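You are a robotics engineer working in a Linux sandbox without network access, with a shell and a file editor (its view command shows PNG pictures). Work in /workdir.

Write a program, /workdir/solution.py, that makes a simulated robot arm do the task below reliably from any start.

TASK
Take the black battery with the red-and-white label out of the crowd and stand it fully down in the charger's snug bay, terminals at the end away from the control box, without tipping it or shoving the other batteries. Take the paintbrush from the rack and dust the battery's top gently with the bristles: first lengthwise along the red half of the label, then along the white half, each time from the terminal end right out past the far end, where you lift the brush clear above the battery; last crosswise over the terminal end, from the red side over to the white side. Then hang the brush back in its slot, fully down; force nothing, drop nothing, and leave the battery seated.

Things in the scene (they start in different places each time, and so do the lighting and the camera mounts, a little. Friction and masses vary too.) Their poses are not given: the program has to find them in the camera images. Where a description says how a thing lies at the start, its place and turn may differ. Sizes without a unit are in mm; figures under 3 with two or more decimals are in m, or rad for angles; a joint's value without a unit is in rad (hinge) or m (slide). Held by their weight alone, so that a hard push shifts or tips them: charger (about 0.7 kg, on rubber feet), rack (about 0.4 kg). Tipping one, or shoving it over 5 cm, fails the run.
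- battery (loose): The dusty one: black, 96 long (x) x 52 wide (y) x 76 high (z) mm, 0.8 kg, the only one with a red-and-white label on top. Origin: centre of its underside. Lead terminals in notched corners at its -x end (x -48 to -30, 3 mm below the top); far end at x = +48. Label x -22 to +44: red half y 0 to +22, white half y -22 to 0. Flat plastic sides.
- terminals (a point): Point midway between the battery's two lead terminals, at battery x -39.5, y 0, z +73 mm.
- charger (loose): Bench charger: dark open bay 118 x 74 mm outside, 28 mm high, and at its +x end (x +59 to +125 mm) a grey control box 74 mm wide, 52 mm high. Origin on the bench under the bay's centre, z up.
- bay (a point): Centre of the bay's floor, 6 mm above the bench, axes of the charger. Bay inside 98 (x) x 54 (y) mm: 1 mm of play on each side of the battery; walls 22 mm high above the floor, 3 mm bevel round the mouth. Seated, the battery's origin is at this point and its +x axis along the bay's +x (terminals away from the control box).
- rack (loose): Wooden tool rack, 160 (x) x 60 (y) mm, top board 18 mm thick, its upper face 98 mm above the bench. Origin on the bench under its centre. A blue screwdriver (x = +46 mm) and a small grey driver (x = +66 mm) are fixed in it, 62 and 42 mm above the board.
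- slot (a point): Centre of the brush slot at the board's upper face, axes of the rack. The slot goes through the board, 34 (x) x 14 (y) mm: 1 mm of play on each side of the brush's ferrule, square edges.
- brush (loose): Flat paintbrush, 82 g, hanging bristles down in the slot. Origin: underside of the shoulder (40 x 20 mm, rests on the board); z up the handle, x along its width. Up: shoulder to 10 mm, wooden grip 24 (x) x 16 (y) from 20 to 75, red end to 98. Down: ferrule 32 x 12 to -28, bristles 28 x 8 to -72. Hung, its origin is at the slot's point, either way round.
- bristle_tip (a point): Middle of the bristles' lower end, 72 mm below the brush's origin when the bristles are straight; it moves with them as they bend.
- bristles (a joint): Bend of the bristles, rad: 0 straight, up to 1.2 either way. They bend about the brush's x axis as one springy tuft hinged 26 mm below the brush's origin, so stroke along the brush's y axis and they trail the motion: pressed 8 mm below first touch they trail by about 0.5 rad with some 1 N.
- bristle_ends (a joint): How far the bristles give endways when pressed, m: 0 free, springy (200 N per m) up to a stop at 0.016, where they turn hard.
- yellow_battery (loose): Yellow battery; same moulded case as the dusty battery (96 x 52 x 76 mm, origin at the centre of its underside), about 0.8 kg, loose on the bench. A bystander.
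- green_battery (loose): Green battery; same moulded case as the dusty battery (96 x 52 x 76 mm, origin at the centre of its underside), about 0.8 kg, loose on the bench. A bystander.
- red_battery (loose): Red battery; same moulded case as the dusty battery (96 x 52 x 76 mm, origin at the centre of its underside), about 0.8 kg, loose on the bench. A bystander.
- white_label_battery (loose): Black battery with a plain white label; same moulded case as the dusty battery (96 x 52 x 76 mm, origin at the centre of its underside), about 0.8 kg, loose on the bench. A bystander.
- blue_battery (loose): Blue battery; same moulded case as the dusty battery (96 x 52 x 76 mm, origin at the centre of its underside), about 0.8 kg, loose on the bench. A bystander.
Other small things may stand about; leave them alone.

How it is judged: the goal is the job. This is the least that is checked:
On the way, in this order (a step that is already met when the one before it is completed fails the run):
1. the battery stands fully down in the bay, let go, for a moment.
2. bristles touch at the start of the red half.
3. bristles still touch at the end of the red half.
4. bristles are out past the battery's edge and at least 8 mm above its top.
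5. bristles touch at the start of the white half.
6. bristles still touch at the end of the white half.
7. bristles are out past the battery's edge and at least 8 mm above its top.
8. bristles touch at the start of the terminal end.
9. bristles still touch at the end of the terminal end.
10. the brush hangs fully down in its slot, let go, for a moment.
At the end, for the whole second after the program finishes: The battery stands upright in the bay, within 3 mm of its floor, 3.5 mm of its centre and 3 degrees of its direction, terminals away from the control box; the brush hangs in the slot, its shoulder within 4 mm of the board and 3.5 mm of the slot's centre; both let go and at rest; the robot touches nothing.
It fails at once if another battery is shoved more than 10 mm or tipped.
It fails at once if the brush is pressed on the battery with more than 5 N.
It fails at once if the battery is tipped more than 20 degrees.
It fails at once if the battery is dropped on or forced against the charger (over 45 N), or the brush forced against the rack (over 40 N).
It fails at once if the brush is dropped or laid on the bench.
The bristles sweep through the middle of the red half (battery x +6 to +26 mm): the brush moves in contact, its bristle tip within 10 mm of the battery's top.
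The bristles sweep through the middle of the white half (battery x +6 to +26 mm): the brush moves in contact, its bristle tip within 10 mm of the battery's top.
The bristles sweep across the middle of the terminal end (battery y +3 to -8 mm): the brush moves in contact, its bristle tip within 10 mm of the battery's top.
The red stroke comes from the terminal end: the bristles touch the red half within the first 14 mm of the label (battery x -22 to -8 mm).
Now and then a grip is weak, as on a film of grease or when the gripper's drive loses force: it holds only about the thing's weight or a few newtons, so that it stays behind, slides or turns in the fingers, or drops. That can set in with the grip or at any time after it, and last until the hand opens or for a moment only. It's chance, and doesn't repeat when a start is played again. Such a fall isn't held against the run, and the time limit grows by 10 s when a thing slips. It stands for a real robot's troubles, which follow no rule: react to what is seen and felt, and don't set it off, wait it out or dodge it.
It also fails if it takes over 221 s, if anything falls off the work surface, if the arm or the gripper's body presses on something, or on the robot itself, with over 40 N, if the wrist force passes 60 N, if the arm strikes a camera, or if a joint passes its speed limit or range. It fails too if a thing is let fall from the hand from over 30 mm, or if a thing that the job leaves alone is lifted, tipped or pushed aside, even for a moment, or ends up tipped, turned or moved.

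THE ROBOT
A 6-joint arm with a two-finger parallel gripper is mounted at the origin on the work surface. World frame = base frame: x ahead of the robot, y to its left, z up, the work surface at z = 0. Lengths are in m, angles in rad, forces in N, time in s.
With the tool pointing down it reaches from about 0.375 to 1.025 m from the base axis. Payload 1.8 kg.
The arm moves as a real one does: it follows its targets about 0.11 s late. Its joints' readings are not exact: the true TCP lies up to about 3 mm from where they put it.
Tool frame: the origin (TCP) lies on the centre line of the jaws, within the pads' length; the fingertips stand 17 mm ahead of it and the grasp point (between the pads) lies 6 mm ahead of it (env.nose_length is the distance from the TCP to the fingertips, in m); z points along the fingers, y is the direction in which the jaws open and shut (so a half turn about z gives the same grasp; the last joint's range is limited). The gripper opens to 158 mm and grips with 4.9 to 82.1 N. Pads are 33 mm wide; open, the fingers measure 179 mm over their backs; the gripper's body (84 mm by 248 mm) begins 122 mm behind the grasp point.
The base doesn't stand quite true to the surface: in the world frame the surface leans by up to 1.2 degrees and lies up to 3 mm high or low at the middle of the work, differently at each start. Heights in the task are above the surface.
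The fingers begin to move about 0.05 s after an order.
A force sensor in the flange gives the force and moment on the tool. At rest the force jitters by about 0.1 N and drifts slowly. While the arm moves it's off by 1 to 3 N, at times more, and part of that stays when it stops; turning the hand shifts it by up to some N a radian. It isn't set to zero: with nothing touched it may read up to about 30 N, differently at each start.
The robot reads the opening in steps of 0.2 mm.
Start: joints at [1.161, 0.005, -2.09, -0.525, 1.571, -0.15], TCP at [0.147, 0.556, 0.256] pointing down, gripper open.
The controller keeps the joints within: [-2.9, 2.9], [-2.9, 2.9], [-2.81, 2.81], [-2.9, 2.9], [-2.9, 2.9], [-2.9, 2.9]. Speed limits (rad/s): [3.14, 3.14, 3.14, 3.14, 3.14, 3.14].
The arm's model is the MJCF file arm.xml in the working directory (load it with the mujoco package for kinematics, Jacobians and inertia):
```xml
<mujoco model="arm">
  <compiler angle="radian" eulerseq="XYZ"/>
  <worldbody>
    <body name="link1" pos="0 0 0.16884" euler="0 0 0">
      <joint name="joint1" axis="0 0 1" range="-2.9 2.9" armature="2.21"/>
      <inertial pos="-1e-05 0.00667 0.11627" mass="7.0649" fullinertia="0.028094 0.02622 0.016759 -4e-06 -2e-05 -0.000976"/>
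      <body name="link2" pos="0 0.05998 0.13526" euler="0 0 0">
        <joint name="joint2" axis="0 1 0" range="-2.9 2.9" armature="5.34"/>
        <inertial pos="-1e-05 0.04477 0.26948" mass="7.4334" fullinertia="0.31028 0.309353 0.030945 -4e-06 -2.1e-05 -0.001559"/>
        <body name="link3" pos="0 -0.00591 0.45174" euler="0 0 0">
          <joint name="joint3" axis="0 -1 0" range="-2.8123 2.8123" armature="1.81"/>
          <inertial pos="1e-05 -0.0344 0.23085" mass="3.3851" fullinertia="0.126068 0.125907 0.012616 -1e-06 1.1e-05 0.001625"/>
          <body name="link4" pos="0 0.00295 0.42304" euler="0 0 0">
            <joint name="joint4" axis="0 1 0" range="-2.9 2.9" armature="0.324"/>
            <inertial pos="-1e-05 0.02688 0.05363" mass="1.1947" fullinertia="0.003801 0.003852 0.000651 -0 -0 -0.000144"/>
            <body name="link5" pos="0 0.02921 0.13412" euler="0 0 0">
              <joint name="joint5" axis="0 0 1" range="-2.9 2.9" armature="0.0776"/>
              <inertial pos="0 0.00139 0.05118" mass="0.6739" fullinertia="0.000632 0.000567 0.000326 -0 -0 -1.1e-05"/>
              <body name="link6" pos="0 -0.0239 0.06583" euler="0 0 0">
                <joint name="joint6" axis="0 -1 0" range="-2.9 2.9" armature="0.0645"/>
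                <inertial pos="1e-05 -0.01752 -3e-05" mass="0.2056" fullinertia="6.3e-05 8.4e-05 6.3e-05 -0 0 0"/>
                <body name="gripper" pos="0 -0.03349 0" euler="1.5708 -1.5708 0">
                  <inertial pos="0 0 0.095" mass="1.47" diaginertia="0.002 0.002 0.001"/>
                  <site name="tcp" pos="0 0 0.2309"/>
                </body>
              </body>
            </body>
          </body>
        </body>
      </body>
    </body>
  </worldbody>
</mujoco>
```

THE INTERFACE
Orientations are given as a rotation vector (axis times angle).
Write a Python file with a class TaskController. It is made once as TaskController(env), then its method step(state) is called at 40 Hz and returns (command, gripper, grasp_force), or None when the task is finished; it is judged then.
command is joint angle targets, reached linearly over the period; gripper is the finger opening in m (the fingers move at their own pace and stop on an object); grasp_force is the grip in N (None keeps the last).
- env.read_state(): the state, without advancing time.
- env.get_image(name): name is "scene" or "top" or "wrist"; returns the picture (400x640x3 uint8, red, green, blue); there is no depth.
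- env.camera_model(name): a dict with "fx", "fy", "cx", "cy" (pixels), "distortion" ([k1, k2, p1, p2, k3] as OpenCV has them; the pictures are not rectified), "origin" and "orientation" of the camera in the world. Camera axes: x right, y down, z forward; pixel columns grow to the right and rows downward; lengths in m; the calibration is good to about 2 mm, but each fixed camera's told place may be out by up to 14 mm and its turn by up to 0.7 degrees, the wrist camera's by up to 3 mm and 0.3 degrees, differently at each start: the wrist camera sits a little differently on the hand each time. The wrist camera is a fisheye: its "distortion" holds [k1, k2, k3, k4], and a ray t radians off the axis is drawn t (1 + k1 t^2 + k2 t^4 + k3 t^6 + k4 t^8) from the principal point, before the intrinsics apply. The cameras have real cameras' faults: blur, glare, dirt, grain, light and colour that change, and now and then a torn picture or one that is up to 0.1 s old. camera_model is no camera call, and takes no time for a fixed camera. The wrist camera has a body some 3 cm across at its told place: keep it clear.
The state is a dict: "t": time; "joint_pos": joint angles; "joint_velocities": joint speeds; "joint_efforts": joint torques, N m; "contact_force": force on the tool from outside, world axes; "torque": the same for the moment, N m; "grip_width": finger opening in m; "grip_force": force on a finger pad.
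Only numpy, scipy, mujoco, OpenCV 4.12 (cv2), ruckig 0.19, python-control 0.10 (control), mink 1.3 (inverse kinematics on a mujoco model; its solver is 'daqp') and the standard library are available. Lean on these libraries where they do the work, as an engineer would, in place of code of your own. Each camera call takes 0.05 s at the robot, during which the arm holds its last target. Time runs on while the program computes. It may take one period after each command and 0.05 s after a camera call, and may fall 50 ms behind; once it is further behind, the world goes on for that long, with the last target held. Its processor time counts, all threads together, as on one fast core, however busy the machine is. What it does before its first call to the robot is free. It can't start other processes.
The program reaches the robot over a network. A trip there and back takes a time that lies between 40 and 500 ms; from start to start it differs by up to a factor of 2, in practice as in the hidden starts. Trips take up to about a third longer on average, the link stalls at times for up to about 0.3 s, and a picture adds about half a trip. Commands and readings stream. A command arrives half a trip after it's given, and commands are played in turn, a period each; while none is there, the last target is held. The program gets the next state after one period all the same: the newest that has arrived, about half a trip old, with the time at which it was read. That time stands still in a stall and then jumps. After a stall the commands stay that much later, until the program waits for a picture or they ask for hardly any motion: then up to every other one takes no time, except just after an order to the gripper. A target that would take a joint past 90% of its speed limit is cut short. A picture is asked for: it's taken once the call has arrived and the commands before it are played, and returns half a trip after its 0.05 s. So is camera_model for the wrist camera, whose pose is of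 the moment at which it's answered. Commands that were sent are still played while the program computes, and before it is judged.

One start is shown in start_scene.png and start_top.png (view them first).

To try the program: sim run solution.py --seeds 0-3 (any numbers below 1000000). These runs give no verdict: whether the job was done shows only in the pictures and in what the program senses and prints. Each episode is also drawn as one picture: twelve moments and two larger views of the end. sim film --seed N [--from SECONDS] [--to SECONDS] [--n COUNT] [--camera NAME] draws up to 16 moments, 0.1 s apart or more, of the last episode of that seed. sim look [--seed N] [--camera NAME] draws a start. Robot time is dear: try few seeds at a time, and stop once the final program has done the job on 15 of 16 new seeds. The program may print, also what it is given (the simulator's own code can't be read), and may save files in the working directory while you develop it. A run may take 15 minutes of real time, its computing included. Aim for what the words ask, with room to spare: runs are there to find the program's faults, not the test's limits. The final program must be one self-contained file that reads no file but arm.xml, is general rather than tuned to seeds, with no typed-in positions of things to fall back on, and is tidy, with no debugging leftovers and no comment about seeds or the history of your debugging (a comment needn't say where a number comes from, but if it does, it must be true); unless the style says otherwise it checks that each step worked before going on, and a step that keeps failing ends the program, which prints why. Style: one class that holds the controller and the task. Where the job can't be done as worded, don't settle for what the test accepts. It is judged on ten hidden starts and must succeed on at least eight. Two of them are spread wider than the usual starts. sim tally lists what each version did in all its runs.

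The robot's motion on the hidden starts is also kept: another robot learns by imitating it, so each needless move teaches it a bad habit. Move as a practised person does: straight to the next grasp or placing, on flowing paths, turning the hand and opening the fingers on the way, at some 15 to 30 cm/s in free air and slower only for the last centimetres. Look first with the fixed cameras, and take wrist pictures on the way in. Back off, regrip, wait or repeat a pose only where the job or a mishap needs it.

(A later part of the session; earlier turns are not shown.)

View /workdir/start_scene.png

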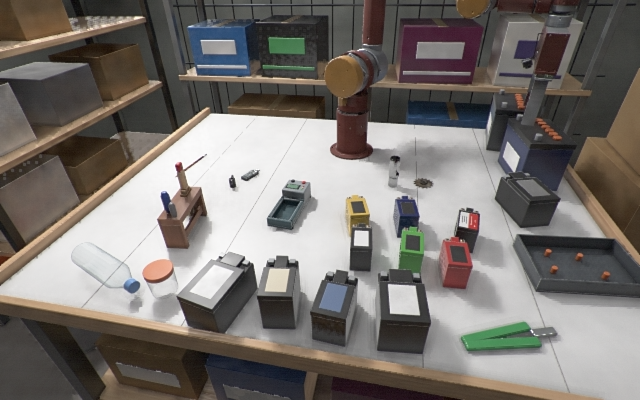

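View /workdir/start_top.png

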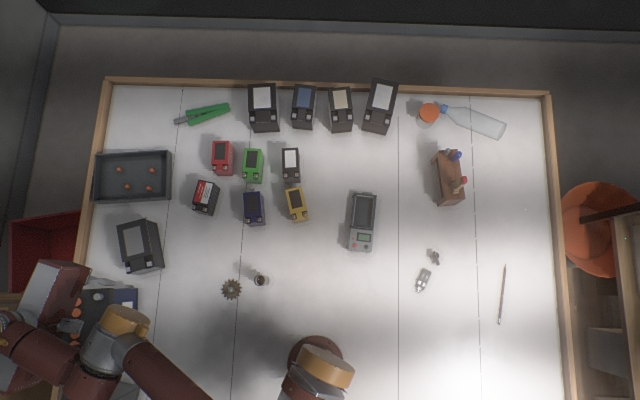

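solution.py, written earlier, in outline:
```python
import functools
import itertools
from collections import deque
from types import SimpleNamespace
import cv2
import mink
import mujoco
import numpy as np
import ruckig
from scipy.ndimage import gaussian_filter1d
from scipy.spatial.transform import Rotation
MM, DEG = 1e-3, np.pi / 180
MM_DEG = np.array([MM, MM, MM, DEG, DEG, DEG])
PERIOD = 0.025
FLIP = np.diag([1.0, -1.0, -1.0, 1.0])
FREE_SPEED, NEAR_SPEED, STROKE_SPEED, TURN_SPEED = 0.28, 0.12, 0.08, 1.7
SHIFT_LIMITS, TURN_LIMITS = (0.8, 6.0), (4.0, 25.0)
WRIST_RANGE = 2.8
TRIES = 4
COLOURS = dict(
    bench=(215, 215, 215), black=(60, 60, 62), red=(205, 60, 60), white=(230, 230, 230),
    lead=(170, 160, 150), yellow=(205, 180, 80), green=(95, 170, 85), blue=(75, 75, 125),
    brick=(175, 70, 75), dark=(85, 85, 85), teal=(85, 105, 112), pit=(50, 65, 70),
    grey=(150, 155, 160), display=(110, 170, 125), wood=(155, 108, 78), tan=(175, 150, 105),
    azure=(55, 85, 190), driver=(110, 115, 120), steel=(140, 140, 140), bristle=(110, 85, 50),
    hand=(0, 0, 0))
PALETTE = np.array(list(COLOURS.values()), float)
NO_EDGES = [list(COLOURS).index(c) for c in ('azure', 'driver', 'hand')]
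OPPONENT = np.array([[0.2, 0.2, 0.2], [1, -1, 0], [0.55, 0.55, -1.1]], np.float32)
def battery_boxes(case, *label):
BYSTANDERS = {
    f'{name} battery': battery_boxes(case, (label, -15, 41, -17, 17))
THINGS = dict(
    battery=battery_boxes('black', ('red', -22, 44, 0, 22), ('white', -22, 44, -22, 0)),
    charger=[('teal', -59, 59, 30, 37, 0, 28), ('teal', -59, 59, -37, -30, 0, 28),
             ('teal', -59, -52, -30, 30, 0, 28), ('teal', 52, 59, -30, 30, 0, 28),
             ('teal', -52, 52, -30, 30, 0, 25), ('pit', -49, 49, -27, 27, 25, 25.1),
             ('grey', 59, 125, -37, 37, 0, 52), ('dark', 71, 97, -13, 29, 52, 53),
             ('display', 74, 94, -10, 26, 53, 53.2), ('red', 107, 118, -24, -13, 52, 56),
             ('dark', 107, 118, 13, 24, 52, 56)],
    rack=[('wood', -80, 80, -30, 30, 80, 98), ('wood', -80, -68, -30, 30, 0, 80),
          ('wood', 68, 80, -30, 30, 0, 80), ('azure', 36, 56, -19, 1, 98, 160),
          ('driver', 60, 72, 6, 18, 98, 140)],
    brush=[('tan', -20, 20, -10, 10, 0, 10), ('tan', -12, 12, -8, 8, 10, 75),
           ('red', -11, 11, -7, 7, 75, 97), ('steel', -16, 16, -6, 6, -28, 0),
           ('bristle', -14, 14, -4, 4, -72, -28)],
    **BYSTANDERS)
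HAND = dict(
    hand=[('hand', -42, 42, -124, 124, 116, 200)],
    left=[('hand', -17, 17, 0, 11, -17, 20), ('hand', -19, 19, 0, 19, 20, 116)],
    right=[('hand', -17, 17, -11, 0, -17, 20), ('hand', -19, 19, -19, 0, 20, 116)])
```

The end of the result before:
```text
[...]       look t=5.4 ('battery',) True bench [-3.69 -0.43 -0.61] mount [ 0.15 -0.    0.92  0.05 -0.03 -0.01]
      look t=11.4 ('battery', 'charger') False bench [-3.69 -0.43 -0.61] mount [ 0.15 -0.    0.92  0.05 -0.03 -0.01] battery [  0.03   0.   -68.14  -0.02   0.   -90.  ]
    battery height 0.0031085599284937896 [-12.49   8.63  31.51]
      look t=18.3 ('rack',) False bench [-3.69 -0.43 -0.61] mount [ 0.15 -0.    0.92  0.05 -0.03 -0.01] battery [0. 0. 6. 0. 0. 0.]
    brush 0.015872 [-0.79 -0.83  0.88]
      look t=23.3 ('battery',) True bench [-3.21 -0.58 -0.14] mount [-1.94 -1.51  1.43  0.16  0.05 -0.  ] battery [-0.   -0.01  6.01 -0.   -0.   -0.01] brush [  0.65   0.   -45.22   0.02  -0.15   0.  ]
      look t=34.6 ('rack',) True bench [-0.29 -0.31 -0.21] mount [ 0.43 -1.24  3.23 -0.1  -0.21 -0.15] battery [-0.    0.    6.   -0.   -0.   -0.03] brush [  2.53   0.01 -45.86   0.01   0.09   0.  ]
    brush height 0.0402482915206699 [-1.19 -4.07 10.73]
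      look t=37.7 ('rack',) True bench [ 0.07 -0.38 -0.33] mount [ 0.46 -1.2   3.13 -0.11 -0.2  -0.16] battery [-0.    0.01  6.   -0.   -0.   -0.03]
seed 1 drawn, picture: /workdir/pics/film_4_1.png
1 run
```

View /workdir/m.png

```bash
cd /workdir; cat > dev/replay.py <<'E'
import sys,pickle,os,numpy as np,cv2
sys.path.insert(0,'/workdir'); os.chdir('/workdir')
import solution as S
from types import SimpleNamespace
np.set_printoptions(precision=2,suppress=True,linewidth=190)
def load(seed):
    d=pickle.load(open(f'/workdir/data/s{seed}.pkl','rb')); c=S.TaskController(None); c.told_mount=d['mount']; c.wrist_lens=d['lens']; return d,c
def setup(c,p,key='pre'):
    m,P,par,r=p[key]; c.mean,c.covariance,c.parent,c.rough=m.copy(),P.copy(),dict(par),set(r); c.hand=p['hand']; c.state=p['st']
    im=p['im'].astype('f4'); return SimpleNamespace(image=im,light=255*(im/255)**2.2,lens=c.wrist_lens)
def overlay(c,v,z=2):
    o=cv2.resize(v.image.astype('u1'),None,fx=z,fy=z,interpolation=cv2.INTER_CUBIC); F=c.frames(); c.arrange(F,c.width)
    for n in S.THINGS:
        e=c.find_edges(v,F,n,3)
        if e:
            px=S.project(v.lens,S.carry(np.linalg.inv(F['camera'])@F[n],e['point'])); g=e['found']&(np.linalg.norm(px-e['target'],axis=1)<1.5)
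            for p,k in zip(px,g): cv2.circle(o,tuple(((p+.5)*z*4-2).astype(int).tolist()),4,(255,255,0) if n in c.rough else (0,255,0) if k else (255,0,255),-1,cv2.LINE_AA,2)
    return o
def save(ims,cols,f='/workdir/m.png'):
    ims=ims+[ims[0]*0]*(-len(ims)%cols); cv2.imwrite(f,np.vstack([np.hstack(ims[i:i+cols]) for i in range(0,len(ims),cols)])[...,::-1])
if __name__=='__main__':
    d,c=load(sys.argv[1]); idx=list(map(int,sys.argv[2:])) or range(len(d['pics'])); o=[]
    for i in idx:
        p=d['pics'][i]; v=setup(c,p,'post' if 'post' in p else 'pre'); print(i,p['st']['t'],c.rough); o.append(overlay(c,v)[:580,140:1140])
    save(o,2,'/workdir/m2.png')
E
python dev/replay.py 1 0 1 4 7 8 9
```

View /workdir/m2.png

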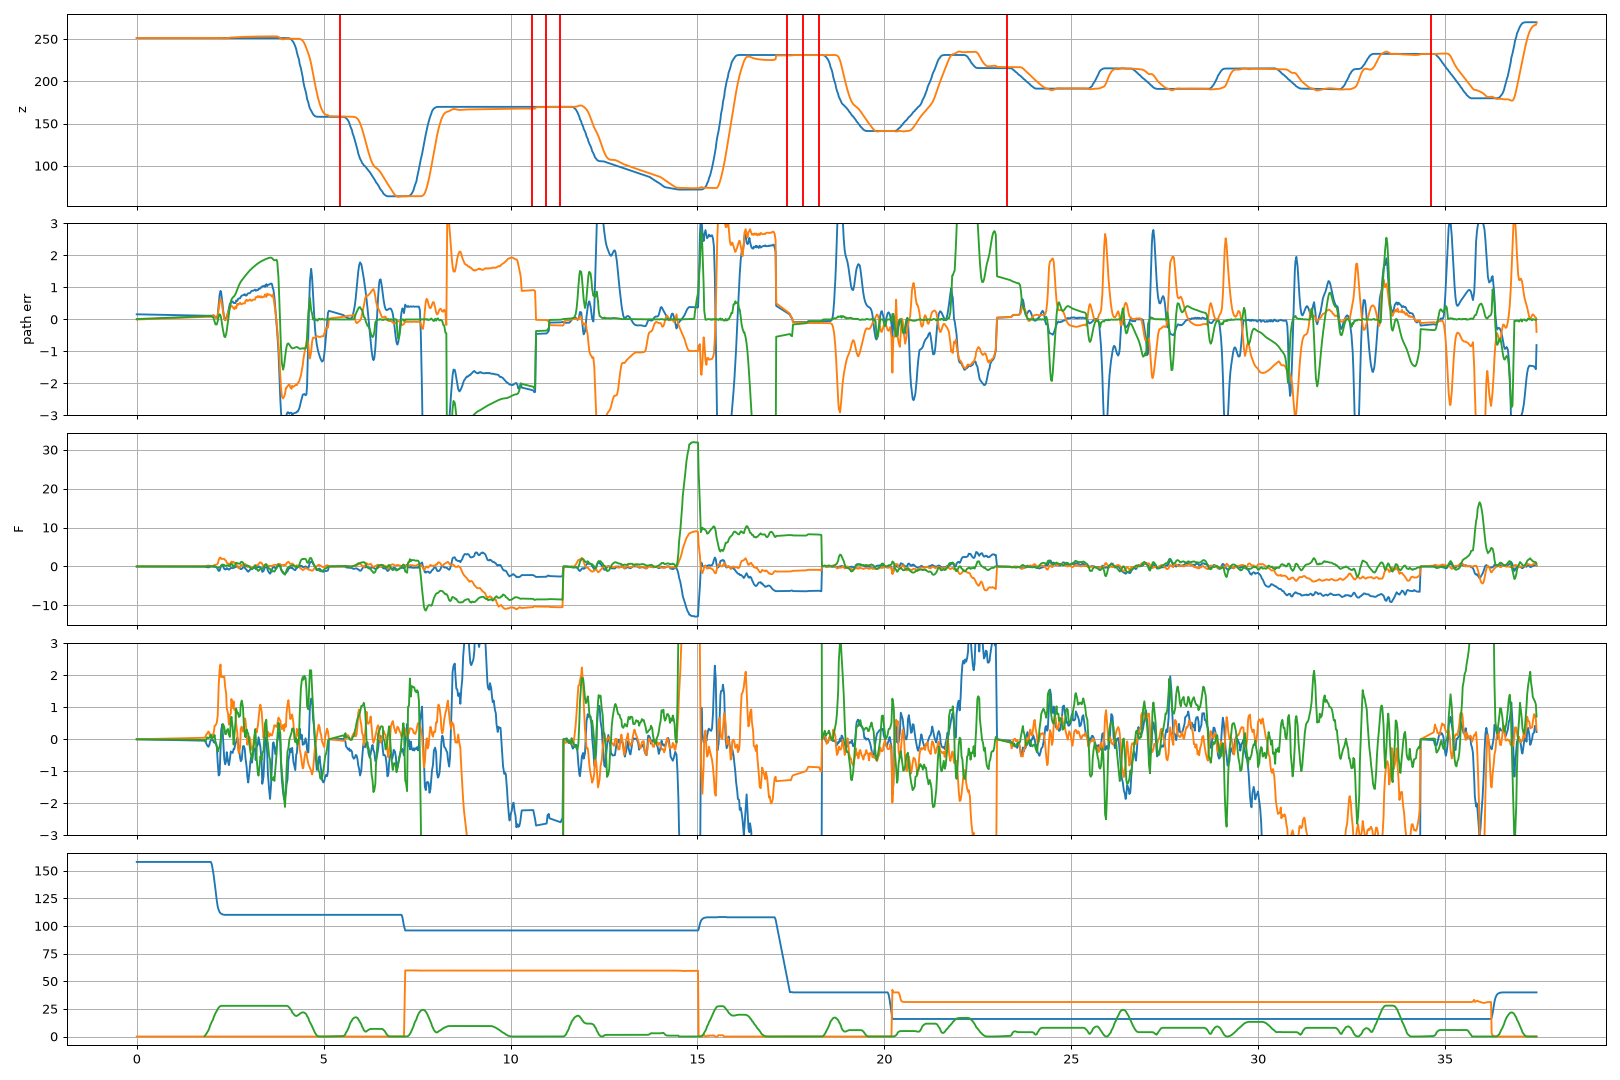

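```text
0 5.425 {'rack', 'blue battery', 'red battery', 'charger', 'yellow battery'}
1 10.5833 {'rack', 'blue battery', 'red battery', 'charger', 'yellow battery'}
4 17.3917 {'charger', 'blue battery', 'red battery', 'rack'}
7 23.2917 {'yellow battery', 'blue battery', 'red battery', 'charger'}
8 34.6333 {'blue battery', 'red battery', 'charger'}
9 37.7333 {'red battery', 'charger'}
```

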